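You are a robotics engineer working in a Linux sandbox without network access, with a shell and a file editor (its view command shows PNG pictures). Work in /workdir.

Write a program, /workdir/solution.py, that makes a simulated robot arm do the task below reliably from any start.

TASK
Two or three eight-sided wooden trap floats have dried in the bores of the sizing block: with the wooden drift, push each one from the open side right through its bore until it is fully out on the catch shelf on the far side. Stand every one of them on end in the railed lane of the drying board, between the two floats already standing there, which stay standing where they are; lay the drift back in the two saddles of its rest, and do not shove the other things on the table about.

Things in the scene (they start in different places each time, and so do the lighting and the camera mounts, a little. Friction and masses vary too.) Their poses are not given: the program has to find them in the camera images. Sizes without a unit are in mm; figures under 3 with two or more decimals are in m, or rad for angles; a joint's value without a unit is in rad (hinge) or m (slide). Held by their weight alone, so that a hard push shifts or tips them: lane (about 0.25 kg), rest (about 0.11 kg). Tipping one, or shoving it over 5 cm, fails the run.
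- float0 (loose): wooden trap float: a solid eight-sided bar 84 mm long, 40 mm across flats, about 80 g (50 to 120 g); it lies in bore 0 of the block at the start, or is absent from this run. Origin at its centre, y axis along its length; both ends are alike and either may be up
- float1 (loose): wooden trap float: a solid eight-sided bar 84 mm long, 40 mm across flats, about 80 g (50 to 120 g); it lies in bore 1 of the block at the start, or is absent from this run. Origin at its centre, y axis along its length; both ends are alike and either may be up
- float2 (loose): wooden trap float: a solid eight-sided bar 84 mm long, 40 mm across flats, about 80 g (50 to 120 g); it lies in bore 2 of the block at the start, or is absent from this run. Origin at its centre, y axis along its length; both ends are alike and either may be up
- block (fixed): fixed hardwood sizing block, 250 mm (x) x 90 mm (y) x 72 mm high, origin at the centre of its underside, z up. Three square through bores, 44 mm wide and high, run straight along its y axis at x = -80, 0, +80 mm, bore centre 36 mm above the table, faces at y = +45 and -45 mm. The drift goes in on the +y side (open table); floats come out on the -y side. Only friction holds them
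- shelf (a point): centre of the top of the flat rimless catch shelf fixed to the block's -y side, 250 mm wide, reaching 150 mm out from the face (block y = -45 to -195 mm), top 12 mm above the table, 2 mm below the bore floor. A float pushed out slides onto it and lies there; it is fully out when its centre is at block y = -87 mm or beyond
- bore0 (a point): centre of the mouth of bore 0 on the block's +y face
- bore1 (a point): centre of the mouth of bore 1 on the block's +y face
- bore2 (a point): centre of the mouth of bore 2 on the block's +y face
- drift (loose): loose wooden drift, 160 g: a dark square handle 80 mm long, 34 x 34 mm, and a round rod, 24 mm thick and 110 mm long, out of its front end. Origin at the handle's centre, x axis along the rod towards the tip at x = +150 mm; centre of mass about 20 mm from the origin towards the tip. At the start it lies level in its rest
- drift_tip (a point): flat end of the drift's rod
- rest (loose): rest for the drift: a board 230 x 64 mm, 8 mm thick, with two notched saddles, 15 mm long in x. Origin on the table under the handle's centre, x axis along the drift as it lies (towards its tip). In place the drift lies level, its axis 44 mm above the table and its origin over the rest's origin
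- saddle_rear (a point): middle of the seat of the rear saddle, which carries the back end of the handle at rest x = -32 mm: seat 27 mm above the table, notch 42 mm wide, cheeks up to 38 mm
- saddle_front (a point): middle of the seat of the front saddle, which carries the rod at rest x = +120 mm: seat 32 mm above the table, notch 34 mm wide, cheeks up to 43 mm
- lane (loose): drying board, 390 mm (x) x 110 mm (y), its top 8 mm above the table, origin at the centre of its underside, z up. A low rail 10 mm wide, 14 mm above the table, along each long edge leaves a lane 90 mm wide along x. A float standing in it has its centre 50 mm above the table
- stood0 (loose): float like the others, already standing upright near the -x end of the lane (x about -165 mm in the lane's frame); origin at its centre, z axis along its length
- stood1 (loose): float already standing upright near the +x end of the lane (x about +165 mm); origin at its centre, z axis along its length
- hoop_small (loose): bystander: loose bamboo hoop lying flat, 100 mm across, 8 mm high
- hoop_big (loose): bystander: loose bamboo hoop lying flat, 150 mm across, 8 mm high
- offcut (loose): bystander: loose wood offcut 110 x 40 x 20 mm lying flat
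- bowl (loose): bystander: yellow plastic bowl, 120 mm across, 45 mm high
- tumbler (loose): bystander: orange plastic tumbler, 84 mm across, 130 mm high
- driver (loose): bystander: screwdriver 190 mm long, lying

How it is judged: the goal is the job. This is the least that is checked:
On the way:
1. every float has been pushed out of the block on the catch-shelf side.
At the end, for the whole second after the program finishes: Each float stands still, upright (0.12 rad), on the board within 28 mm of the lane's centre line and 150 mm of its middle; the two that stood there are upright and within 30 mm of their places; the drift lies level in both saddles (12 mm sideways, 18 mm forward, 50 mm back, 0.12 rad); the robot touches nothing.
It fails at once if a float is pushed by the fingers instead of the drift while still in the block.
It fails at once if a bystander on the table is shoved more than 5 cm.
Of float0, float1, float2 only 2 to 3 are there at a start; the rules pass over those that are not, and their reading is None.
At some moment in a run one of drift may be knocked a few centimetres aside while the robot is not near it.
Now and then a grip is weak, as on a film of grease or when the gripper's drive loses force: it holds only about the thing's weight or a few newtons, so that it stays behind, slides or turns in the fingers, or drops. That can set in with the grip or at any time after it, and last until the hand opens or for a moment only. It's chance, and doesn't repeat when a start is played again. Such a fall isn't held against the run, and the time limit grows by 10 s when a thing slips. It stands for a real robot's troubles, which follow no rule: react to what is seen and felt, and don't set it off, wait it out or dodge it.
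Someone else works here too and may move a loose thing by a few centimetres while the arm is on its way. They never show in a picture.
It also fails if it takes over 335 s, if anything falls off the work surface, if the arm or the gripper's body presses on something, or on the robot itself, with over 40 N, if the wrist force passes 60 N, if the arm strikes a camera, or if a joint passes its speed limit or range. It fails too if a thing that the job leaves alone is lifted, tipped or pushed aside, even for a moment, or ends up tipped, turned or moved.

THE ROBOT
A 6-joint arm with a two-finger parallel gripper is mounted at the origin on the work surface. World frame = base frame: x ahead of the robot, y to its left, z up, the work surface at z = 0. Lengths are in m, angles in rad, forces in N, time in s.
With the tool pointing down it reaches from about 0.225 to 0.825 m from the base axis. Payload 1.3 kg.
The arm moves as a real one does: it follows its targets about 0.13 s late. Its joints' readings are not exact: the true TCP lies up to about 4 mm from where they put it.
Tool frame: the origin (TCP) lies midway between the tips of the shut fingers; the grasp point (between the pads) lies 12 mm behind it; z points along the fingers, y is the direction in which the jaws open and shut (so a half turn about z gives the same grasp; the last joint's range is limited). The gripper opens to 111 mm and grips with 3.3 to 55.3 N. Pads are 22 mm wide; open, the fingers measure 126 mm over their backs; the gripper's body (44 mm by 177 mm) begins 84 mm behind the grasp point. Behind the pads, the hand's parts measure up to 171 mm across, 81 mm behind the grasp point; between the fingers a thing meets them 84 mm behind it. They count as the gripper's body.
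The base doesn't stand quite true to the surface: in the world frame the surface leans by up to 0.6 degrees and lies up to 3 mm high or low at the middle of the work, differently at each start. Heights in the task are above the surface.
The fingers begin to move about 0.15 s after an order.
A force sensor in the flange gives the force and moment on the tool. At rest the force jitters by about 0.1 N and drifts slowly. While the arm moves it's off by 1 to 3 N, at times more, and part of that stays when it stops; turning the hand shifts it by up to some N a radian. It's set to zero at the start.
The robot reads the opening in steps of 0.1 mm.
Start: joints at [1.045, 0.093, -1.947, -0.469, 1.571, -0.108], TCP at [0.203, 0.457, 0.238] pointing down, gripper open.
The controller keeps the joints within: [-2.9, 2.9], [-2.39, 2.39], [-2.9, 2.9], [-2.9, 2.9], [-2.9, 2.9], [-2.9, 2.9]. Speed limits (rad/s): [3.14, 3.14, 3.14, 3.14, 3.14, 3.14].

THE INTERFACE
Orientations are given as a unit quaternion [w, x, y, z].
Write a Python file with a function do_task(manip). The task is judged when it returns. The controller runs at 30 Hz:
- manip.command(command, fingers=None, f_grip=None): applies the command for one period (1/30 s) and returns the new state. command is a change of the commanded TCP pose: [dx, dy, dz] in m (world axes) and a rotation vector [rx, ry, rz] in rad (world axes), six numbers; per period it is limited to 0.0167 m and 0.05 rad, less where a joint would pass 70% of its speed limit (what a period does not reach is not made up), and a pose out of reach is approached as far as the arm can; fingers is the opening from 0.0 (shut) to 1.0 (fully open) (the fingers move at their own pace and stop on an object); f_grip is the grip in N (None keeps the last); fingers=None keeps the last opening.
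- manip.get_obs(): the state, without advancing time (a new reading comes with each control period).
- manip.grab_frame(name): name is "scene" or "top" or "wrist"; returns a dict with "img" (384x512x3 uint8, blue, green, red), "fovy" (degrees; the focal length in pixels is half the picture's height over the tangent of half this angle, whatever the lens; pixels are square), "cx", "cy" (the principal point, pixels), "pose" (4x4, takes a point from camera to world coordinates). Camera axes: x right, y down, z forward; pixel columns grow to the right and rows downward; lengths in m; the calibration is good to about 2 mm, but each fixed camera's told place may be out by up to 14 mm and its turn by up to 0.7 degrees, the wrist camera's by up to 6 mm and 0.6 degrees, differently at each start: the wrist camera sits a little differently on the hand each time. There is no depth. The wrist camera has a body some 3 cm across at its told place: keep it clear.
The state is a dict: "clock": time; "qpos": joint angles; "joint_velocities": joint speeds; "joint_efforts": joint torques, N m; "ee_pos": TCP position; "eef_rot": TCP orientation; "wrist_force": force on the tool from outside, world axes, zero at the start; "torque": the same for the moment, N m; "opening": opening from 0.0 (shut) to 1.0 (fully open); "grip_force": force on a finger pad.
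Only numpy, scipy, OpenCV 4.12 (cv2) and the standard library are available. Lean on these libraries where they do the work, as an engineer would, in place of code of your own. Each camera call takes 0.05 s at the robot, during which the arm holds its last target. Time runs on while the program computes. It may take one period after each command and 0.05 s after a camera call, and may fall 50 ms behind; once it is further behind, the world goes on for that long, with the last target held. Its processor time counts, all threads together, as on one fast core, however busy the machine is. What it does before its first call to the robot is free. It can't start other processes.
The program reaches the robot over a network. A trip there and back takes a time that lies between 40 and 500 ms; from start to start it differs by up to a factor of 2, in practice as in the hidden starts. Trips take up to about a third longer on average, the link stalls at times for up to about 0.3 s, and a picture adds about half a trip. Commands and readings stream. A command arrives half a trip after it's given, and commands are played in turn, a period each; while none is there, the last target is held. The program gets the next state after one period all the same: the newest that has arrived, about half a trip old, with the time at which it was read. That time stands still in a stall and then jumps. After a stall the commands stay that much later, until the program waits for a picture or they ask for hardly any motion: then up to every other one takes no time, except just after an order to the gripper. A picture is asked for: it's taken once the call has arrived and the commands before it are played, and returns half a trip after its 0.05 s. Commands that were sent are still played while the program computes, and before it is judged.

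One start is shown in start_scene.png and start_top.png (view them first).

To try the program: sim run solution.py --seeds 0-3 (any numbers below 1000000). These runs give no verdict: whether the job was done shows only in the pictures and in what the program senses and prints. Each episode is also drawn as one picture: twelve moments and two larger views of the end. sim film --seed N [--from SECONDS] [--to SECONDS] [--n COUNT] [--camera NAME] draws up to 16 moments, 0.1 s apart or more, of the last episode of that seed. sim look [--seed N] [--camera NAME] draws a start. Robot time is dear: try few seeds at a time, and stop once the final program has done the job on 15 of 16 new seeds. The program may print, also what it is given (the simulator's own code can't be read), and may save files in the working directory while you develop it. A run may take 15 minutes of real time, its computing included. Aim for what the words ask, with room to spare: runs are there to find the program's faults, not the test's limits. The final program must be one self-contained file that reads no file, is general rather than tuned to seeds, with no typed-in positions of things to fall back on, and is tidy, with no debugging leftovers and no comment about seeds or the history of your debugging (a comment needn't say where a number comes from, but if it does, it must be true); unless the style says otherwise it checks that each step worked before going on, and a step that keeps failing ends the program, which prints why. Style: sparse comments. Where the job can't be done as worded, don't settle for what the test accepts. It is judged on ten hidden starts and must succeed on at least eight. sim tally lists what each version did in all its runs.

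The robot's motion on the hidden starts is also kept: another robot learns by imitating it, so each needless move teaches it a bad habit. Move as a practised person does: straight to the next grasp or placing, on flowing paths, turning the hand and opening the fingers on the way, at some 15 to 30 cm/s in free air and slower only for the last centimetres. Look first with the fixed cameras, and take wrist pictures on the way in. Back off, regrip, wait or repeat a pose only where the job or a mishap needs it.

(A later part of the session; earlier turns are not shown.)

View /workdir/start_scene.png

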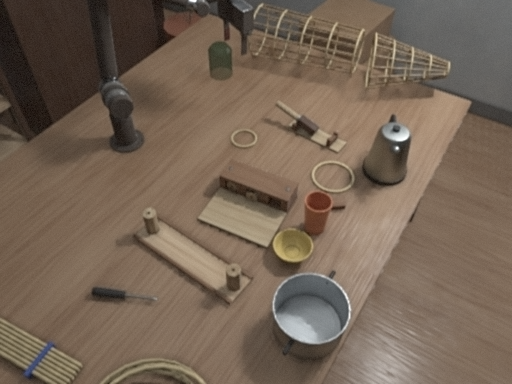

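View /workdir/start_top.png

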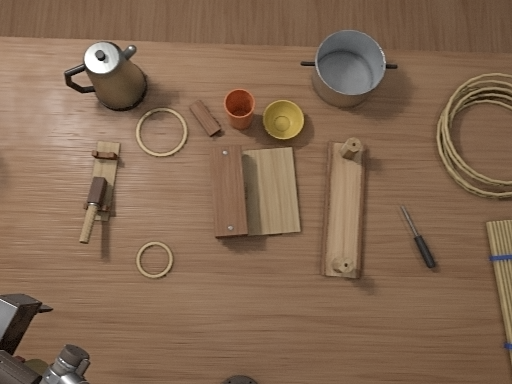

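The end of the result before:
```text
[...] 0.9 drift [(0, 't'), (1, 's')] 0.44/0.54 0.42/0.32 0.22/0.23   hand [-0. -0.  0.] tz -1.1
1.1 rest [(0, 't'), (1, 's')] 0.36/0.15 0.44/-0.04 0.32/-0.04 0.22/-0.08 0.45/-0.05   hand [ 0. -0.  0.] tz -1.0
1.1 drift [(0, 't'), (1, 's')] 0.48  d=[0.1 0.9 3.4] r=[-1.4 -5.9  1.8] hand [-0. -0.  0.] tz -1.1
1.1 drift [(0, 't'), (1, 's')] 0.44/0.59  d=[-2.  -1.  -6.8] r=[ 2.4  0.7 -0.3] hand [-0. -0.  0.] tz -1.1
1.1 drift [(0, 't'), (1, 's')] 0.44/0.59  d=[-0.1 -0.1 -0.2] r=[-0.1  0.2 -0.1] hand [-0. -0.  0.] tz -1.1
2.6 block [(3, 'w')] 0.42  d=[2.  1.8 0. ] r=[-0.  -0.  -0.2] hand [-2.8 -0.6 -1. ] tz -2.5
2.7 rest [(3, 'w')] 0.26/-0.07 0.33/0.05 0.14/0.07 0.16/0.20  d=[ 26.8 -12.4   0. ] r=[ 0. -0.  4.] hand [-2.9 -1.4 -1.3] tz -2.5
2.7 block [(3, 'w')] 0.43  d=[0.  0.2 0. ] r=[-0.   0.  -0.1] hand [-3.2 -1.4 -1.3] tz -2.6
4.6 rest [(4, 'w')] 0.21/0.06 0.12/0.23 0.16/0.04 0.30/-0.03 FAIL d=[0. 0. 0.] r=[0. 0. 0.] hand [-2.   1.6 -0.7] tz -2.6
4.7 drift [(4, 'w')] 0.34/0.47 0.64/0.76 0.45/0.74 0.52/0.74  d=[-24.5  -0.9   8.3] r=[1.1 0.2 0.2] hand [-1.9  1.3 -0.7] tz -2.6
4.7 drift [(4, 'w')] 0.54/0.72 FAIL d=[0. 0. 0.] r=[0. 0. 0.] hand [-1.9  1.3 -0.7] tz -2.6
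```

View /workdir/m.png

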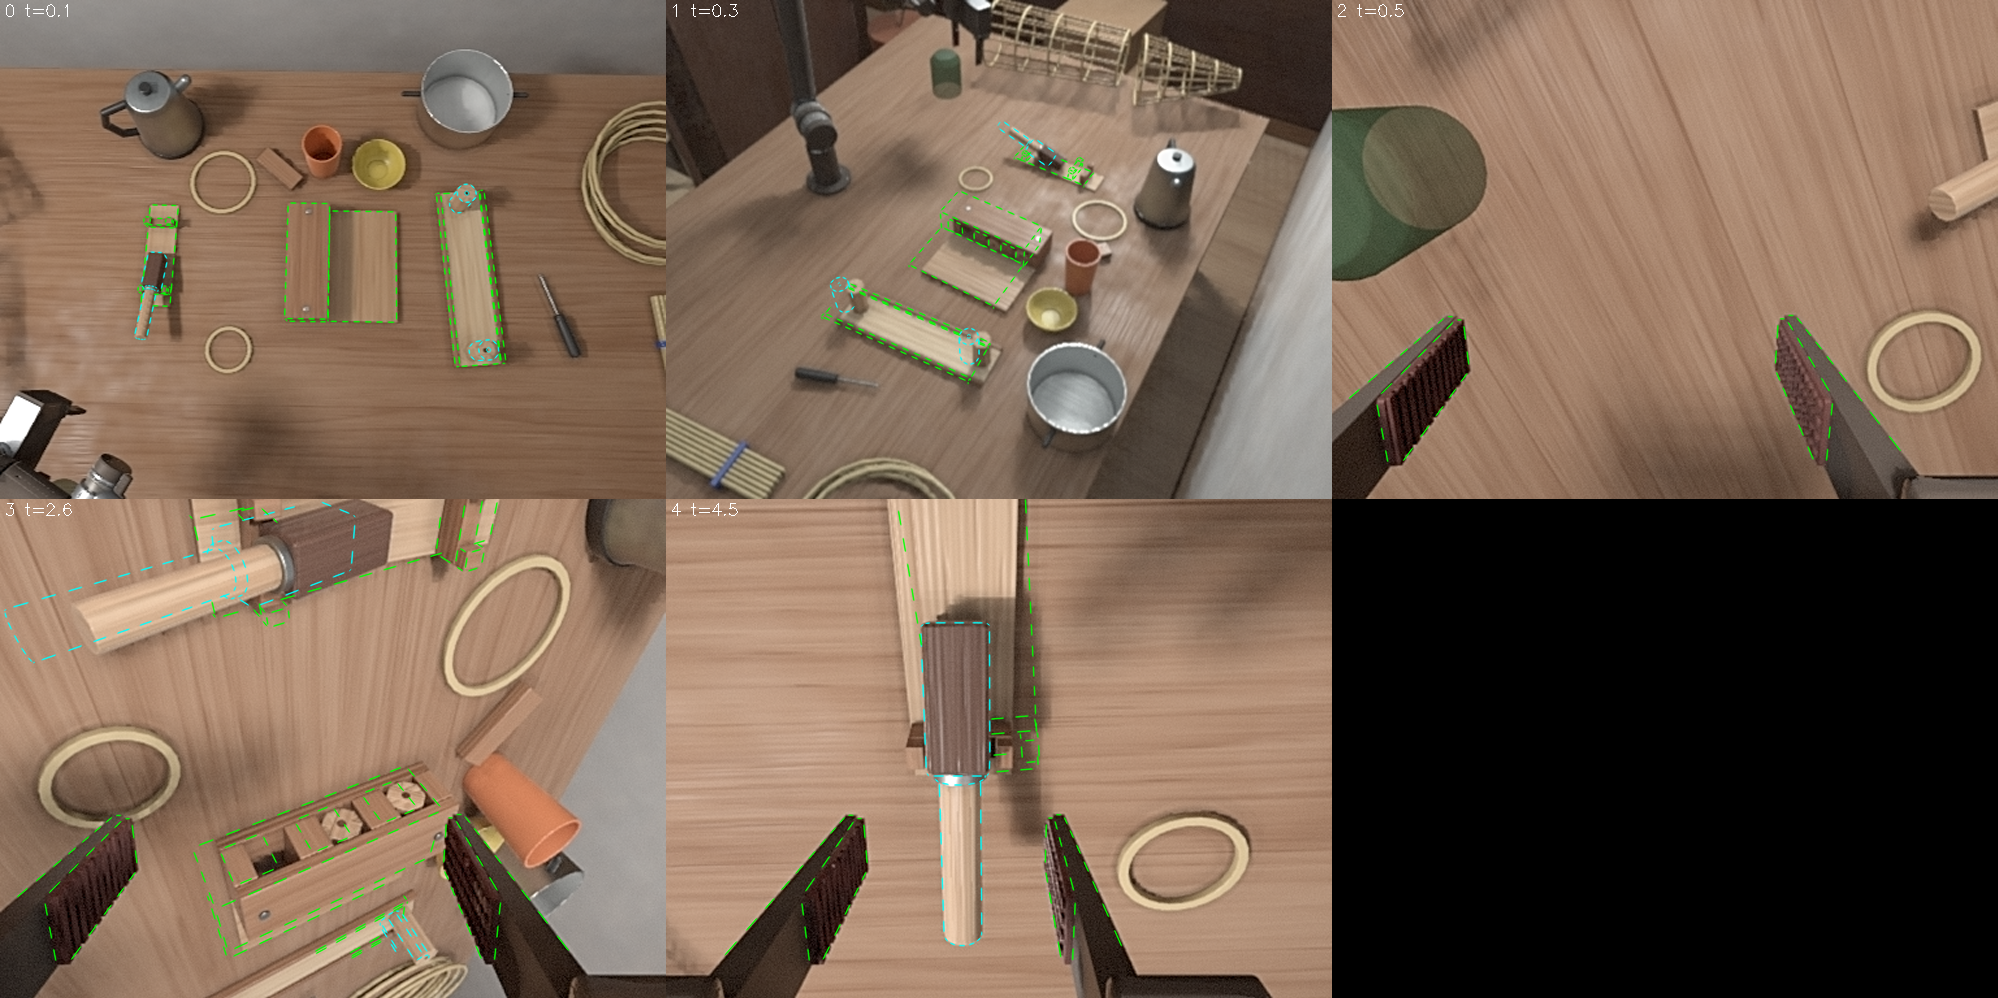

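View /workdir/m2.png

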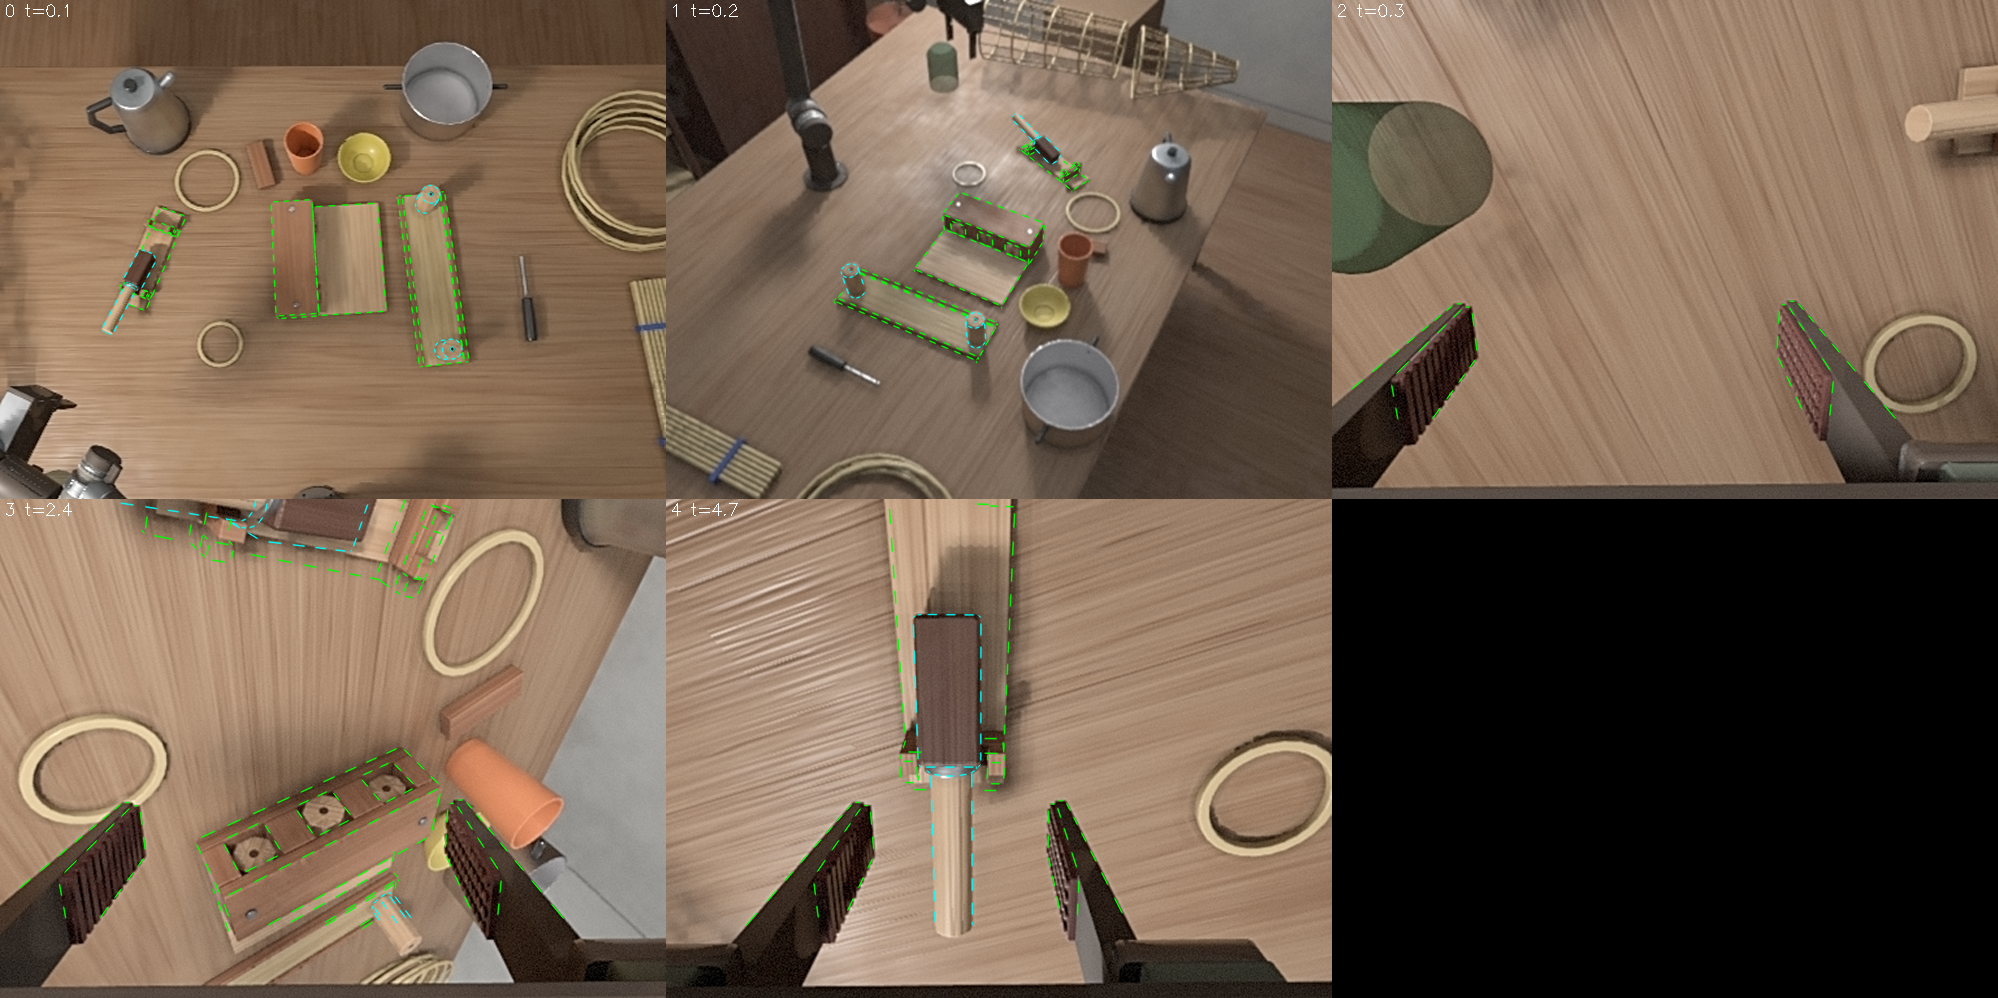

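```bash
cd /workdir; python3 - <<'E'
from ed import sub
def between(f,a,b,new):
    s=open(f).read(); i=s.index(a); j=s.index(b,i) if b else len(s); open(f,'w').write(s[:i]+new+s[j:])
sub('b','''    def fit(self, name, pictures, least=0.):
        """Update the state from one thing's edges. Returns how well they match (0 to 1); below `least` nothing changes."""
''','''    def fit(self, name, pictures, least=0., guessed=False):
        """Update the state from one thing's edges. Returns how well they match (0 to 1); below `least` nothing changes."""
''')
sub('b','''        y = np.zeros(len(root))
        for stage in range(3):
''','''        y = np.zeros(len(root))
        for stage in range(3):
            if stage == 2 and guessed:    # a guessed place guides the search, but says nothing about the cameras
                free = np.zeros((len(root), 3))
                free[self.slot[name]] = np.kron(np.eye(2), self.local[name][:3, :3].T)[:, [0, 1, 5]] * [.1, .1, .3]
                root, y = np.c_[root, free], np.r_[y, 0, 0, 0]
''')
sub('b',"merit = self.fit(name, pictures) + TONE_WEIGHT * self.tone(name, pictures)","merit = self.fit(name, pictures, guessed=guess is not None and parent != \"hand\")\n            merit += TONE_WEIGHT * self.tone(name, pictures)")
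sub('b',"spread(7, .35)","spread(8, .4)")
between('src/e_task.py',"        rough = spread(","        for name, x in ((\"stood0\"","""        overhead = Overhead(world, pictures[:1], *workspace)
        lanes = overhead.search(LANE, [at()], np.arange(0, 180, 3) * DEG, 3, .05)
        world.put("lane", "table", lanes[0], ON_TABLE, LANE)
        overhead.exclude("lane")
        guesses = overhead.search(BLOCK, [at()], np.arange(0, 360, 4) * DEG, 4, .045)
        need("block", BLOCK, guesses + [guesses[0] @ at(y=-.24, yaw=np.pi)], ON_TABLE)
        need("lane", LANE, lanes, spread((18, 10, 0), (0, 0, 3)))
""")
sub('e',"""        world.loosen("lane", ON_TABLE)
        world.fit("lane", pictures, least=.3)
""","")
between('src/e_task.py',"""        if world.fit("block", pictures, least=.3) < .3:""","    def held(","""        if not self.track("block", pictures):
            raise Failure("the block is not where the fixed cameras showed it")
        self.track("rest", pictures, .5)
        dots = [self.dot_contrast(x, pictures[0]) for x in BORES]
        print("bores", np.round(dots, 2))
        self.bores = {f"float{i}": x for i, x in enumerate(BORES) if dots[i] > .15 or dots[i] > min(dots)}
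        self.floats = list(self.bores)

    def dot_contrast(self, x, picture):
        \"\"\"How clearly the dark dot on a float's end shows in a bore, at the depth where it shows best.\"\"\"
        centres = box(x + np.arange(-4, 5) * MM, BLOCK_FACE + np.arange(-20, 24) * MM, [BORE_HEIGHT - .002])
        pattern = np.r_[ring(1.5 * MM, 4, 1, 0), ring(8.5 * MM, 12, 1, 0)]
        light = self.world.read(apply(self.world.pose("block"), centres[:, None] + pattern), picture, picture.colour)[..., 0]
        return (np.sort(light[:, 4:], axis=1)[:, 1] - light[:, :4].mean(1)).max()

""")
sub('e',"""        world.loosen(name, sigma * .3)
""","""        world.loosen(name, sigma * (.3 if name != "block" else 0))
""")
s=open('tail.py').read()
s=s.replace("def _fit2(w,name,pics,least=0.):","def _fit2(w,name,pics,least=0.,**k):").replace("q=_fit(w,name,pics,least)","q=_fit(w,name,pics,least,**k)")
open('tail.py','w').write(s)
E
cat > rp.py <<'E'
import sys,io,contextlib
from multiprocessing import Pool
import show
from dbg import *
def one(seed):
    G={}; exec(build('abcde')+open('tail.py').read().replace("f'/workdir/data/r{key}.pkl'","'/workdir/data/runR%s.pkl'"%seed).replace("print('KEY',key); ",""),G)
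    log,fr,ev=show.loadrun(seed)
    class M:
        i=0;o=fr[0][2]
        def get_obs(s): return s.o
        def grab_frame(s,n):
            if s.i>4: raise G['Failure']('end')
            k,f,s.o=fr[s.i]; s.i+=1; assert k==n; return f
    G['Arm'].move=lambda s,*a,**k: True
    def stop(s,*a): raise G['Failure']('end')
    G['Arm'].fingers=stop
    b=io.StringIO()
    with contextlib.redirect_stdout(b): G['do_task'](M())
    return str(seed)+' '+b.getvalue().replace('stopped: end','').strip()
if __name__=='__main__':
    for r in Pool(4).map(one,sys.argv[1:]): print(r)
E
export OMP_NUM_THREADS=1 OPENBLAS_NUM_THREADS=1; S="$(seq 100 119) 0 5 8"; python3 rp.py $S; python3 t6.py $(for s in $S; do echo R$s; done)
```

```text
100 bores [ 0.62  0.62 -0.03]
101 bores [-0.02  0.74  0.76]
102 bores [-0.01  0.78  0.84]
103 bores [ 0.69  0.73 -0.04]
104 bores [0.01 0.6  0.6 ]
105 bores [0.71 0.01 0.94]
106 bores [0.02 0.47 0.45]
107 bores [0.7  0.86 0.68]
108 bores [0.66 0.67 0.71]
109 bores [0.72 0.74 0.87]
110 bores [-0.04  0.51  0.73]
111 bores [ 0.54  0.5  -0.06]
112 bores [0.68 0.04 0.68]
113 bores [0.61 0.02 0.55]
114 bores [0.59 0.79 0.7 ]
115 bores [0.65 0.92 0.76]
116 bores [0.49 0.62 0.64]
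117 bores [0.6  0.64 0.56]
118 bores [0.45 0.61 0.53]
119 bores [0.63 0.81 0.08]
0 bores [ 0.77  0.8  -0.11]
5 bores [ 0.79 -0.01  0.82]
8 bores [-0.01  0.73  0.79]
R100 0.50/-0.14 0.52/-0.|0.39/-0.00 0.26/0.0|0.65/0.06 0.15/0.02|0.62/0.68 0.38/0.74 blk [-1. 12. -1.] [0.5 1.5 0.4] rb [ 35. 372.] [0. 0.] dr [10. -0. 33.] 16.4 16.4 -1
R101 0.49/-0.24 0.62/-0.|0.60/0.10 0.15/0.03|0.71/0.13 0.17/0.03|0.66/0.83 0.67/0.83 blk [ 3.  7. -2.] [ 0.2 -0.3 -0.2] rb [-33. 359.] [-2. -1.] dr [ 4. -0. 35.] 16.9 16.6 -1
R102 0.56/-0.23 0.13/-0.|0.50/0.04 0.26/0.13|0.75/0.02 0.21/-0.0|0.66/0.73 0.52/0.82 blk [ 2.  1. -1.] [-0.4 -0.8  0. ] rb [  1. 367.] [3. 4.] dr [13. -1. 35.] 14.7 15.6 -1
R103 0.62/-0.06 0.41/-0.|0.55/0.06 0.25/0.21|0.71/0.27 0.22/0.13|0.67/0.75 0.66/0.75 blk [ 3. -8. -1.] [ 0.4 -0.2 -0.4] rb [ 51. 356.] [-0.  1.] dr [16. -1. 34.] 14.0 14.2 -1
R104 0.61/-0.10 0.62/-0.|0.58/0.15 0.32/0.05|0.76/0.08 0.24/0.14|0.62/0.73 0.47/0.76 blk [ 4.  5. -1.] [0.1 0.7 0.3] rb [-14. 350.] [ 2. -1.] dr [11. -0. 34.] 15.1 15.2 -1
R105 0.61/-0.16 0.48/-0.|0.51/0.19 0.50/0.19|0.67/0.00 0.11/0.27|0.63/0.67 0.64/0.67 blk [-6. -6. -0.] [-0.1 -0.   0.1] rb [-17. 327.] [-0. -4.] dr [ 6.  1. 35.] 16.3 17.3 -1
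R106 0.67/-0.16 0.66/-0.|0.00/0.00 0.12/0.04|0.64/0.15 0.17/-0.0|0.67/0.69 0.54/0.76 blk [ 2.  3. -2.] [1.  1.1 1.1] rb [-31. 402.] [1. 0.] dr [ 9.  1. 35.] 15.6 16.6 -1
R107 0.62/0.06 0.64/0.07|0.64/-0.09 0.63/0.0|0.80/0.05 0.16/0.10|0.62/0.77 0.48/0.77 blk [-1. 14. -1.] [ 0.2 -0.1  0.1] rb [-15. 349.] [ 4. 10.] dr [14.  0. 35.] 14.5 15.1 -1
R108 0.61/0.00 0.63/0.01|0.47/0.11 0.22/0.03|0.65/0.14 0.26/0.05|0.65/0.82 0.65/0.81 blk [ 3.  8. -1.] [-0.1  1.6  1. ] rb [ 18. 358.] [0. 2.] dr [ 3. -0. 36.] 17.2 17.2 -1
R109 0.66/-0.02 0.60/-0.|0.60/0.39 0.61/0.42|0.69/0.23 0.26/0.09|0.69/0.78 0.48/0.76 blk [ 4.  2. -1.] [0.5 0.2 0.1] rb [-29. 312.] [ 3. -1.] dr [ 6. -0. 36.] 16.5 17.8 -1
R110 0.60/-0.12 0.60/-0.|0.53/0.12 0.19/0.03|0.69/0.05 0.16/0.04|0.64/0.77 0.61/0.78 blk [12.  2. -1.] [0.3 0.  0.1] rb [-29. 333.] [ 1. -2.] dr [ 6. -0. 35.] 16.5 16.4 -1
R111 0.64/-0.02 0.62/-0.|0.63/0.01 0.14/-0.1|0.72/0.15 0.15/0.06|0.70/0.71 0.69/0.70 blk [ 3.  4. -1.] [0.6 0.9 0.1] rb [-39. 366.] [1. 4.] dr [17.  2. 33.] 13.8 13.6 -1
R112 0.50/-0.04 0.49/0.0|0.57/0.04 0.22/0.16|0.65/0.14 0.13/0.06|0.60/0.53 0.61/0.50 blk [ 2. -3. -2.] [ 0.3 -0.3 -0.5] rb [ 67. 339.] [-0.  0.] dr [ 2.  1. 36.] 17.5 17.7 -1
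R113 0.63/-0.13 0.25/-0.|0.61/0.10 0.27/0.13|0.74/0.05 0.18/-0.0|0.62/0.56 0.42/0.47 blk [-1. -4.  0.] [-0.3  0.2  0.3] rb [ 45. 351.] [-1. -2.] dr [12.  3. 34.] 14.8 15.7 -1
R114 0.68/-0.04 0.60/-0.|0.60/0.18 0.51/0.23|0.72/0.26 0.21/0.07|0.65/0.86 0.65/0.87 blk [ 7. -1. -2.] [ 0.4 -0.2 -0.1] rb [-15. 324.] [ 1. -1.] dr [12.  1. 35.] 14.9 16.4 -1
R115 0.64/-0.02 0.63/-0.|0.55/0.15 0.29/0.03|0.68/0.13 0.15/0.06|0.66/0.74 0.45/0.74 blk [-0.  1. -2.] [ 0.1 -0.5  0.1] rb [ -0. 345.] [ 1. -2.] dr [ 9. -2. 35.] 15.7 16.8 -1
R116 0.61/-0.13 0.19/0.1|0.55/0.03 0.54/0.04|0.66/0.10 0.14/0.22|0.62/0.61 0.48/0.68 blk [ 6. -6.  0.] [0.3 0.1 0.1] rb [ 90. 325.] [ 0. -1.] dr [ 9.  1. 35.] 15.6 17.3 -1
R117 0.56/0.08 0.33/0.02|0.62/0.07 0.13/-0.0|0.72/0.08 0.14/-0.0|0.64/0.63 0.45/0.62 blk [ 3. -4. -0.] [-0.3  0.3  0.4] rb [ 18. 349.] [ 0. -3.] dr [10.  1. 34.] 16.2 16.2 -1
R118 0.63/-0.11 0.62/-0.|0.61/0.14 0.50/0.28|0.71/0.11 0.16/0.15|0.63/0.55 0.45/0.67 blk [ 7. -0. -0.] [0.4 0.5 0.1] rb [-54. 329.] [-0. -1.] dr [10. -0. 35.] 15.4 17.0 -1
R119 0.63/-0.06 0.64/-0.|0.64/0.33 0.63/0.33|0.78/0.07 0.21/-0.0|0.65/0.86 0.36/0.87 blk [ 5. -3. -0.] [-0.   0.2  0. ] rb [-75. 316.] [ 0. -1.] dr [ 6.  1. 35.] 16.3 16.3 -1
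R0 0.57/-0.02 0.58/-0.|0.44/0.14 0.21/0.09|0.72/0.15 0.17/0.06|0.61/0.79 0.65/0.79 blk [-5. -0.  0.] [0.  0.3 0.3] rb [-30. 356.] [ 0. -2.] dr [ 6. -1. 35.] 16.4 16.4 -1
R5 0.65/-0.12 0.65/-0.|0.54/0.01 0.14/0.15|0.72/0.02 0.13/0.20|0.64/0.79 0.55/0.89 blk [-2.  4. -0.] [0.2 0.6 0. ] rb [-60. 369.] [ 0. -0.] dr [21.  1. 31.] 9.6 11.0 -1
R8 0.59/0.02 0.65/0.00|0.54/0.18 0.33/0.13|0.71/0.08 0.14/0.14|0.67/0.67 0.67/0.67 blk [-8. 10. -1.] [0.1 1.  0.2] rb [ 38. 303.] [ 3. -1.] dr [20. -1. 31.] 9.6 9.9 -1
```

```bash
cd /workdir; python3 - <<'E'
from ed import sub
F='src/e_task.py'
def between(a,b,new):
    s=open(F).read(); i=s.index(a); j=s.index(b,i) if b else len(s); open(F,'w').write(s[:i]+new+s[j:])
sub('d',"TURN_RATE = 1.3","TURN_RATE = 1.38")
sub('a',"""    def _edge(""","""    def distance(self, points):
        return min((points @ planes[:, :3].T + planes[:, 3]).max(1).min() for planes in self.planes)

    def _edge(""")
sub('e',"OPENING = .064\nSTANDOFF, PUSHED = .085, -.058 ","OPENING, NARROW = .064, .056\nSTANDOFF, PUSHED = .078, -.058 ")
sub('e',"FULLY_OUT = -.087\n","")
between("    def run(self)","    @staticmethod\n    def repeat",'''    def run(self):
        self.survey()
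        self.inspect_bores()
        self.repeat("finish the job", self.work)

    def work(self):
        if self.bores:
            self.repeat("push the floats out", self.push_all)
        if not self.drift_in_place():
            self.repeat("lay the drift in its rest", self.lay_drift)
        for name in self.floats:
            if not self.stands_in_lane(name):
                self.repeat(f"stand {name} in the lane", self.stand, name)
        return self.review()

    def review(self):
        """Check with the fixed cameras that nothing has been upset since it was put in place."""
        if self.bores:
            return "a float is not fully out of the block"
        pictures = self.look(*FIXED)
        for name in self.floats + ["drift"]:
            if not self.track(name, pictures, .4):
                self.find(name)
        if not all(map(self.stands_in_lane, self.floats)):
            return "a float is no longer standing in the lane"
        return None if self.drift_in_place() else "the drift has been moved"

''')
between("    def track(","    def stand_back",'''    def other_floats(self, name):
        return [n for n, shape in self.world.shape.items() if shape is FLOAT and n != name]

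    def unclaimed(self, name, guesses):
        """The guesses that are not just one of the other floats."""
        others = np.array([self.world.relative(n, "table")[:3, 3] for n in self.other_floats(name)])
        return [T for T in guesses if np.linalg.norm(T[:3, 3] - others, axis=1).min() > .034]

    def track(self, name, pictures, least=.35):
        """Measure a thing that lies where it was last seen, or a few centimetres from there."""
        world = self.world
        T, shape, parent = world.relative(name, "table"), world.shape[name], world.parent[name]
        size = np.linalg.norm(shape.edges[:, 0], axis=1).max()
        cell = .0025 if shape is FLOAT else .004
        overhead = Overhead(world, pictures, T[:2, 3], (size + .07,) * 2, cell)
        postures = [shifted(T, -T[:3, 3] * [1, 1, 0])]
        if shape is DRIFT:
            postures += [at(z=z, yaw=heading(T[:3, 0])) for z in (.02, .04)]
        guesses = overhead.search(shape, postures, np.arange(-9, 10) * min(2 * cell / size, 6 * DEG), 3, size / 4)
        guesses = [inv(world.relative(parent, "table")) @ guess for guess in self.unclaimed(name, guesses)]
        sigma = ON_TABLE if shape.keel is None else STANDING if abs(T[2, 0]) > .9 else TUMBLED
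        if shape is not BLOCK:
            world.loosen(name, sigma * .3)
        merit = world.choose(name, shape, guesses, sigma, pictures, least, parent, keep=True)
        if merit and sigma is TUMBLED:
            self.settle(name, pictures, least, merit)
        return merit

    def find(self, name):
        """Search for a thing that has been dropped or knocked away: first from here, then with the arm out of the way."""
        world = self.world
        near, shape = world.relative(name, "table")[:3, 3], world.shape[name]
        world.forget(name)
        self.move(*self.lift(.15))
        for cameras, least in ((FIXED + ("wrist",), .6), (FIXED, .42), (FIXED, .35)):
            if cameras is FIXED:
                self.stand_back(near, .5 if least > .4 else -.7)
            pictures = self.look(*cameras)
            if shape is FLOAT:
                overhead = Overhead(world, pictures, near[:2], (.33, .33), .003, before=self.first)
                postures = [at(z=FLOAT_RADIUS), at(z=FLOAT_RADIUS + SHELF_TOP), at(z=FLOAT_HALF + BOARD_TOP) @ UPRIGHT]
                guesses = overhead.search(shape, postures, np.arange(0, 180, 7.5) * DEG, 40, .02)
            else:
                overhead = Overhead(world, pictures, near[:2], (.42, .42), .004, taken=["lane"])
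                postures = [at(z=.02), at(z=.04), at(z=.036, pitch=-15 * DEG)] if shape is DRIFT else [at()]
                guesses = overhead.search(shape, postures, np.arange(0, 360, 6) * DEG, 10, .025)
            sigma = ON_TABLE if shape is REST else TUMBLED
            merit = world.choose(name, shape, self.unclaimed(name, guesses)[:10], sigma, pictures, least)
            if merit:
                if shape is not REST and abs(world.local[name][2, 0]) < .9:
                    self.settle(name, pictures, .3, merit)
                return
        raise Failure(f"cannot find {name} after it was lost")

''')
between("    def stand_back","    def inspect_bores",'''    def stand_back(self, spot, aside):
        """Take the hand out of the fixed cameras' view of a spot."""
        bearing = heading(spot) + aside
        self.move(*self.route(at(.36 * np.cos(bearing), .36 * np.sin(bearing), .22, yaw=bearing + 50 * DEG) @ DOWN, .15))

''')
sub('e','''        print("bores", np.round(dots, 2))\n''','')
sub('e',"dots[i] > .15","dots[i] > .22")
sub('c',"if self.before:","if self.before and picture.camera in self.before:")
between("    def clearance(","    @staticmethod\n    def joints",'''    def clearance(self, T, opening, ignore, give=0.):
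        """Least distance from the open hand and the wrist to the table and the things on it; floats may `give` a little."""
        world = self.world
        finger = box((-.011, 0, .011), (opening / 2, opening / 2 + .007), np.linspace(-.09, 0, 8))
        palm = box((-.022, .022), np.linspace(-.088, .088, 8), (-.094, -.13, -.17))
        camera = CAMERA_MOUNT[:3, 3] + box(*[(-.018, .018)] * 3)
        points = apply(T, np.r_[finger, finger * [1, -1, 1], palm, camera])
        q = self.joints(T)
        if q is None:
            return -1.
        wrist = apply(link_frames(q)[3], box([0], (-.06, 0, .03), np.linspace(0, .16, 5)))
        points = np.r_[points, wrist - .06 * Z]
        least = apply(inv(world.pose("table")), points)[:, 2].min()
        for name, shape in world.shape.items():
            if name != ignore:
                least = min(least, shape.distance(apply(inv(world.pose(name)), points)) + give * (name in self.floats))
        return least

''')
between("    def cheapest(","    def route(",'''    def cheapest(self, options, ignore, give=0., usable=lambda T: True):
        """Of (hand pose, opening, penalty) options, the reachable one that best combines a short way with room to spare."""
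        here, best, lowest = self.arm.goal, None, 5.
        for cost, T, opening in sorted(((c + .3 * gap(here, T)[1], T, o) for T, o, c in options), key=lambda o: o[0]):
            if cost < lowest:
                room = min(self.clearance(T @ at(z=-back), opening, ignore, give) for back in (0, .03))
                cost += 300 * max(.004 - room, 0)
            if cost < lowest and self.joints(T @ at(z=-.12)) is not None and usable(T):
                best, lowest = (T, opening), cost
        if best is None:
            raise Failure(f"no room or reach for the hand at {ignore}")
        return best

''')
between("    def lift(","    def hand_for(",'''    def lift(self, height, start=None):
        start = self.arm.goal if start is None else start
        rise = max(height - start[2, 3], 0)
        return [(shifted(start, Z * min(rise, .012)), SLOW), (shifted(start, Z * rise), BRISK)]

    # -------- picking up and putting down

    def pick(self, name, plan, view, force, thickness, needless):
        """Fetch a thing, measuring it once more from `view` above the grasp. Returns what went wrong, if anything."""
        world = self.world
        for _ in range(4):
            planned, opening = plan()
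            hover = view(planned)
            if not self.move(*self.route(hover, .115), width=opening):
                self.move(*self.lift(.16))
                return "the hand met something on the way"
            pictures = self.look("wrist")
            self.track_around(name, pictures)
            if not self.track(name, pictures, .45):
                self.find(name)
                continue
            if needless():
                return None
            grasp, opening = plan()
            distance, angle = gap(planned, grasp)
            if distance < .05 and angle < .6:
                break
        else:
            return "it is never where it was last seen"
        if not self.move((grasp @ at(z=-.045), BRISK), (grasp @ at(z=-.02), BRISK), (grasp, SLOW), width=opening, limit=8):
            self.move((grasp @ at(z=-.045), BRISK), (hover, BRISK))
            return "the fingers met something"
        if abs(self.arm.fingers(0, force) - thickness) > .005:
            self.arm.fingers(opening)
            self.move((grasp @ at(z=-.045), BRISK), (hover, BRISK))
            return "the fingers did not close on it"
        T = inv(grasp) @ world.pose(name)
        x = unit(T[:3, 0] * [1, 0, 1])
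        up = np.cross(x, Y) * -np.sign(np.cross(x, Y)[2])
        world.put(name, "hand", pose(T[:3, 3] * [1, 0, 1], np.c_[x, np.cross(up, x), up]), in_fingers(2, .7))

    def track_around(self, name, pictures):
        """Measure what stands close to a thing."""
        world = self.world
        if name != "drift" and gap(world.pose("block"), world.pose(name))[0] < .17:
            world.fit("block", pictures, least=.4)
        for other, reach in [("rest", .15)] + [(n, .115) for n in self.other_floats(name)]:
            if np.linalg.norm((world.pose(other) - world.pose(name))[:2, 3]) < reach:
                self.track(other, pictures, .45)

    def holds(self, name):
        return self.world.parent[name] == "hand"

''')
between("    def let_go(",None,'''    def let_go(self, name, opening, sigma, parent="table"):
        world = self.world
        world.put(name, parent, inv(world.pose(parent)) @ self.arm.goal @ world.local[name], sigma)
        self.arm.fingers(opening)

    def mishap(self, name, spot, trouble):
        """After a slip: set the thing down on a free spot if it is still held, and find out where it lies."""
        set_down = False
        if self.arm.width > .015:
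            hand = self.hand_for(name, spot)
            if hand[2, 2] > -.5 or self.clearance(hand, OPENING, name) < .002:
                hand = at(*spot[:3, 3], yaw=heading(self.arm.goal[:3, 1]) + np.pi / 2) @ DOWN
            above = shifted(hand, .04 * Z)
            self.move(*self.route(above, above[2, 3] + .02), holding=.015)
            set_down = self.arm.width > .015 and self.lower(hand, .015)
        self.let_go(name, OPENING, TUMBLED)
        self.move((self.arm.goal @ at(z=-.05), BRISK))
        if not set_down:
            self.find(name)
        return trouble

    # -------- the drift

    def bore_pose(self, x, tip_y):
        """The drift's pose when it points into a bore, its handle raised if the rest stands in the way."""
        for slope in (0, 4, 7, 10, 13):
            T = self.world.pose("block") @ at(0, tip_y, BORE_HEIGHT + MM, -np.pi / 2, slope * DEG) @ at(-DRIFT_TIP)
            sweep = box(np.linspace(-.05, .04, 10), np.linspace(-.105, .105, 43), [-HANDLE_WIDTH / 2])
            if REST.distance(apply(inv(self.world.pose("rest")) @ T, sweep)) > .006:
                break
        return T @ at(y=x)

    def drift_grasp(self):
        def usable(hand):
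            return all(self.joints(T @ inv(drift) @ hand) is not None for T in uses)

        uses = [self.bore_pose(x, STANDOFF) for x in self.bores.values()] + [self.world.pose("rest") @ at(z=DRIFT_HEIGHT)]
        drift = max((self.world.pose("drift") @ at(roll=k * np.pi / 2) for k in range(4)), key=lambda T: T[2, 2])
        options = [(drift @ at(x, 0, -depth, yaw=yaw) @ DOWN, opening,
                    20 * abs(x - .005) + 60 * (.009 - depth) + .2 * (yaw == 0) + .3 * (opening < OPENING))
                   for x, depth, yaw, opening in product((.005, -.005, .015, -.015), (.009, .002), (np.pi, 0), (OPENING, .048))]
        return self.cheapest(options, "drift", usable=usable)

    def fetch_drift(self):
        if not self.holds("drift"):
            return self.pick("drift", self.drift_grasp, lambda T: T @ at(-.03, 0, -.115), DRIFT_GRIP, HANDLE_WIDTH,
                             lambda: not self.bores and self.drift_in_place())

    def withdraw(self):
        """Legs that pull the drift out, if its tip is in a bore."""
        block, here = self.world.pose("block"), self.arm.goal
        x, y, z = apply(inv(block) @ here @ self.world.local["drift"], DRIFT_TIP * X)
        if abs(x) > .12 or not -.1 < y < STANDOFF - .01 or z > .07:
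            return [(here, FAST)]
        legs = [(shifted(here, block[:3, 1] * max(BLOCK_FACE - .02 - y, 0)), .2)]
        out = self.hand_for("drift", self.bore_pose(x, STANDOFF))
        return legs + [(out if gap(here, out)[1] < .35 else shifted(here, block[:3, 1] * (STANDOFF - y)), BRISK)]

    def carry_drift(self, *goals):
        legs = self.withdraw()
        legs += self.lift(.07, legs[-1][0])
        legs += self.route(goals[0], .065, legs[-1][0]) + [(T, BRISK) for T in goals[1:]]
        return self.move(*legs, holding=HANDLE_WIDTH - .004)

    def drift_slipped(self, trouble):
        if self.arm.width > .015:
            self.move(*self.withdraw(), holding=.015)
        block, rest = self.world.pose("block"), self.world.pose("rest")
        spots = [block @ at(0, .16, HANDLE_WIDTH / 2 + MM, yaw=(angle - 90) * DEG) @ at(-.055) for angle in (0, -20, 20, -35, 35)]
        handle = box((-.04, -.02, 0), (-.02, 0, .02), [-.012])
        spot = max(spots, key=lambda T: min(REST.distance(apply(inv(rest) @ T, handle)), .015))
        return self.mishap("drift", spot, trouble)

    def drift_sits_well(self, pictures):
        if abs(self.arm.width - HANDLE_WIDTH) > .004 or not self.held("drift", pictures):
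            return False
        x, _, z = inv(self.world.local["drift"])[:3, 3]
        return -.022 < x < .024 and z < .004 and abs(self.world.local["drift"][2, 0]) < np.sin(6 * DEG)

    def push_all(self):
        world = self.world
        trouble = self.fetch_drift()
        if trouble:
            return trouble

        def hand(x, tip_y):
            return self.hand_for("drift", self.bore_pose(x, tip_y))

        ready = hand(next(iter(self.bores.values())), STANDOFF + .008)
        if not self.carry_drift(shifted(ready, Z * max(.06 - ready[2, 3], 0)), ready):
            return self.drift_slipped("the drift dropped or met something")
        pictures = self.look("wrist")
        if not self.drift_sits_well(pictures):
            return self.drift_slipped("the drift has slipped")
        for name, x in list(self.bores.items()):
            legs = self.withdraw() + [(hand(x, STANDOFF), BRISK), (hand(x, BLOCK_FACE), SLOW),
                                      (hand(x, BLOCK_FACE - .02), SLOW), (hand(x, PUSHED), 1.4 * SLOW)]
            if not self.move(*legs, limit=10, holding=HANDLE_WIDTH - .004):
                return self.drift_slipped("the drift dropped or jammed")
            pictures = self.look("wrist")
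            if not self.drift_sits_well(pictures):
                return self.drift_slipped("the drift slid in the fingers")
            world.fit("block", pictures, least=.4)
            if apply(world.relative("drift", "block"), DRIFT_TIP * X)[1] > PUSHED + .007:
                return self.drift_slipped("the drift did not go right through")
            T = world.local["block"] @ at(x, PUSHED - FLOAT_HALF, SHELF_TOP + FLOAT_RADIUS, yaw=np.pi / 2)
            world.put(name, "table", T, SETTLED, FLOAT)
            del self.bores[name]

    def lay_drift(self):
        world = self.world
        trouble = self.fetch_drift()
        if trouble or not self.holds("drift"):
            return trouble

        def hand(lift):
            return self.hand_for("drift", world.pose("rest") @ at(-.002, 0, DRIFT_HEIGHT + lift))

        if not self.carry_drift(hand(.04)):
            return self.drift_slipped("the drift dropped or met something")
        pictures = self.look("top", "wrist")
        if not self.drift_sits_well(pictures[1:]):
            return self.drift_slipped("the drift has slipped")
        if not self.track("rest", pictures, .45):
            self.find("rest")
            return "the rest had been moved"
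        if not self.lower(hand(0), HANDLE_WIDTH - .004):
            return "it did not go down into the saddles"
        self.let_go("drift", OPENING, spread(2, 1))
        self.move(*self.lift(.115))
        pictures = self.look("wrist")
        self.track("rest", pictures, .45)
        if not self.track("drift", pictures, .45):
            self.find("drift")
        return None if self.drift_in_place() else "it does not lie in both saddles"

    def drift_in_place(self):
        T = self.world.relative("drift", "rest")
        seated = (np.abs(T[:3, 3] - [-.005, 0, DRIFT_HEIGHT]) < [.015, .007, .005]).all() and T[0, 0] > np.cos(4 * DEG)
        return seated and not self.holds("drift")

    # -------- the floats

    def float_grasp(self, name):
        """A grasp slanted towards one end, so that the hand slants as much the other way once that end is up."""
        T = self.world.pose(name)
        options = []
        for roll, end, (slant, penalty), flip in product(range(8), (0, np.pi), ((45, 0), (30, .8), (0, 2.5)), (0, np.pi)):
            hand = T @ at(roll=roll * np.pi / 4) @ at(yaw=end) @ at(pitch=slant * DEG) @ at(z=-.007, yaw=flip) @ DOWN
            if hand[2, 2] < -.45 and abs(hand[2, 1]) < .38:
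                penalty += .8 * (hand[2, 0] < -.1) + max(-hand[0, 2], 0)    # camera on top, wrist away from the clutter
                options += [(hand, OPENING, penalty), (hand, .05, penalty + .4)]
        return self.cheapest(options, name, give=.005)

    def standing_pose(self, name):
        """Hand pose that stands the held float on the free spot of the lane nearest to its share of the row."""
        world = self.world
        lane = world.pose("lane")
        along = np.sign(lane[:3, 0] @ world.pose("block")[:3, 0])
        wanted = along * .076 * (self.floats.index(name) - (len(self.floats) - 1) / 2)
        grip = inv(world.local[name])
        if grip[0, 2] > 0:
            grip = at(yaw=np.pi) @ grip
        others = [(FLOAT, inv(world.pose(n))) for n in self.other_floats(name)]
        options = []
        for x, yaw in product(wanted + np.arange(-24, 25) * .008, (-np.pi / 2, np.pi / 2)):
            T = lane @ at(x, 0, BOARD_TOP + FLOAT_HALF, yaw=yaw) @ UPRIGHT
            if abs(x) < .125 and all(shape.distance(apply(U @ T, [-.02 * X])) > .032 for shape, U in others):
                options.append((T @ grip, NARROW + .004, 10 * abs(x - wanted)))
        return self.cheapest(options, name)[0]

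    def float_slipped(self, name, trouble):
        world = self.world
        block = world.pose("block")
        others = np.array([world.pose(n)[:3, 3] for n in self.other_floats(name)])
        x = max(BORES, key=lambda x: np.linalg.norm(apply(block, (x, -.12, 0)) - others, axis=1).min())
        spots = [block @ at(x, -.12, SHELF_TOP + FLOAT_RADIUS + MM, yaw=yaw, roll=roll)
                 for yaw in (-np.pi / 2, np.pi / 2) for roll in (0, np.pi)]
        spot = min(spots, key=lambda T: gap(self.hand_for(name, T), block @ at(yaw=np.pi / 2) @ at(pitch=-.7) @ DOWN)[1])
        return self.mishap(name, spot, trouble)

    def still_in_bore(self, name):
        x, y, z = self.world.relative(name, "block")[:3, 3]
        bore = min(BORES, key=lambda b: abs(b - x))
        lengthwise = abs(self.world.relative(name, "block")[1, 0]) > .95
        if lengthwise and abs(x - bore) < .008 and z < .05 and -BLOCK_FACE - FLOAT_HALF < y < 0:
            self.bores[name] = bore
        return name in self.bores

    def stand(self, name):
        world, holding = self.world, 2 * FLOAT_RADIUS - .006
        trouble = self.pick(name, lambda: self.float_grasp(name), lambda T: shifted(T @ at(z=-.06), .035 * Z), FLOAT_GRIP,
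                            2 * FLOAT_RADIUS, lambda: self.still_in_bore(name) or self.stands_in_lane(name))
        if trouble or not self.holds(name):
            return trouble
        legs = self.lift(.07)
        if abs(world.local[name][2, 0]) < .4:
            self.move(*legs, holding=holding)
            return self.float_slipped(name, "it needs a slanted grasp")
        if not self.move(*legs, *self.route(shifted(self.standing_pose(name), .05 * Z), .1, legs[-1][0]), holding=holding):
            return self.float_slipped(name, "it dropped or met something")
        pictures = self.look("scene", "wrist")
        if not self.held(name, pictures[1:]) or abs(world.local[name][2, 0]) < .4:
            return self.float_slipped(name, "it has slipped")
        self.track("lane", pictures, .4)
        self.track_around(name, pictures)
        if not self.lower(self.standing_pose(name), holding):
            return self.float_slipped(name, "it dropped or met something")
        self.let_go(name, NARROW, STANDING, "lane")
        self.move((self.arm.goal @ at(z=-.02), SLOW), (shifted(self.arm.goal @ at(z=-.07), .025 * Z), BRISK))
        if not self.track(name, self.look("wrist"), .5):
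            self.find(name)
        return None if self.stands_in_lane(name) else "it is not standing there"

    def stands_in_lane(self, name):
        T = self.world.relative(name, "lane")
        return (np.abs(T[:3, 3] - (BOARD_TOP + FLOAT_HALF) * Z) < [.14, .022, .008]).all() and abs(T[2, 0]) > .97


def do_task(manip):
    try:
        Job(manip).run()
    except Failure as failure:
        print(f"stopped: {failure}")
''')
sub('e',"""        others = [(FLOAT, inv(world.pose(n))) for n in self.other_floats(name)]""","""        others = [inv(world.pose(n)) for n in self.other_floats(name)]""")
sub('e',"shape.distance(apply(U @ T, [-.02 * X])) > .032 for shape, U in others","FLOAT.distance(apply(U @ T, [-.02 * X])) > .032 for U in others")
s=open('tail.py').read()
s+='''    try:
        w=r.job.world; T=w.relative('drift','rest'); print('end drift',(T[:3,3]*1e3).round(1),T[:3,0].round(3),'floats',[(w.relative(n,'lane')[:3,3]*1e3).round().tolist() for n in r.job.floats])
    except Exception: pass
'''
open('tail.py','w').write(s)
E
python3 go.py 8; python3 go.py 200-203
```

```text
seed 8: ran (51.73 s, 2.77 s of it while the program computed)
  peaks (forces smoothed over 0.04 s; joint_speed as a share of its limit): {'wrist_N': 19.48, 'joint_speed': 0.47}; upsets: ['drift knocked at 29.8 s']
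  printed:
    KEY 34923580
    push the floats out: the drift dropped or jammed
    finish the job: the drift has been moved
    DONE
    end drift [ 2.9  2.  44.1] [1.    0.025 0.001] floats [[-35.0, 0.0, 51.0], [39.0, 7.0, 50.0]]
seed 8 drawn, picture: /workdir/pics/film_45_8.png
1 run

seed 200: ran (50.38 s, 2.57 s of it while the program computed)
  peaks (forces smoothed over 0.04 s; joint_speed as a share of its limit): {'wrist_N': 4.84, 'joint_speed': 0.48}
  printed:
    KEY 32536331
    DONE
    end drift [-0.8 -0.9 44.1] [ 0.999 -0.037  0.002] floats [[-76.0, 0.0, 51.0], [1.0, 1.0, 51.0], [77.0, -6.0, 50.0]]
seed 201: ran (38.52 s, 2.0 s of it while the program computed)
  peaks (forces smoothed over 0.04 s; joint_speed as a share of its limit): {'wrist_N': 2.9, 'joint_speed': 0.52}
  printed:
    KEY 32673387
    DONE
    end drift [ 0.1  1.  44. ] [ 0.999  0.036 -0.   ] floats [[-37.0, -1.0, 50.0], [39.0, 1.0, 50.0]]
seed 202: ran (59.48 s, 3.83 s of it while the program computed)
  peaks (forces smoothed over 0.04 s; joint_speed as a share of its limit): {'wrist_N': 5.76, 'joint_speed': 0.47}; upsets: ['drift knocked at 22.6 s']
  printed:
    KEY 33300014
    finish the job: the drift has been moved
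    lay the drift in its rest: the fingers met something
    lay the drift in its rest: the fingers did not close on it
    lay the drift in its rest: the fingers did not close on it
    lay the drift in its rest: it does not lie in both saddles
    DONE
    end drift [-0.2 -2.  44. ] [1.   0.02 0.  ] floats [[-33.0, -1.0, 51.0], [38.0, 2.0, 51.0]]
seed 203: ran (63.6 s, 3.41 s of it while the program computed)
  peaks (forces smoothed over 0.04 s; joint_speed as a share of its limit): {'wrist_N': 4.61, 'joint_speed': 0.49}; upsets: ['drift knocked at 27.3 s']
  printed:
    KEY 34680174
    finish the job: the drift has been moved
    lay the drift in its rest: it does not lie in both saddles
    lay the drift in its rest: it does not lie in both saddles
    DONE
    end drift [-3.4  4.5 44. ] [ 0.999 -0.032  0.   ] floats [[35.0, -2.0, 51.0], [-39.0, -6.0, 50.0]]
seed 200 drawn, picture: /workdir/pics/film_49_200.png
seed 201 drawn, picture: /workdir/pics/film_49_201.png
seed 202 drawn, picture: /workdir/pics/film_49_202.png
seed 203 drawn, picture: /workdir/pics/film_49_203.png
4 run
```

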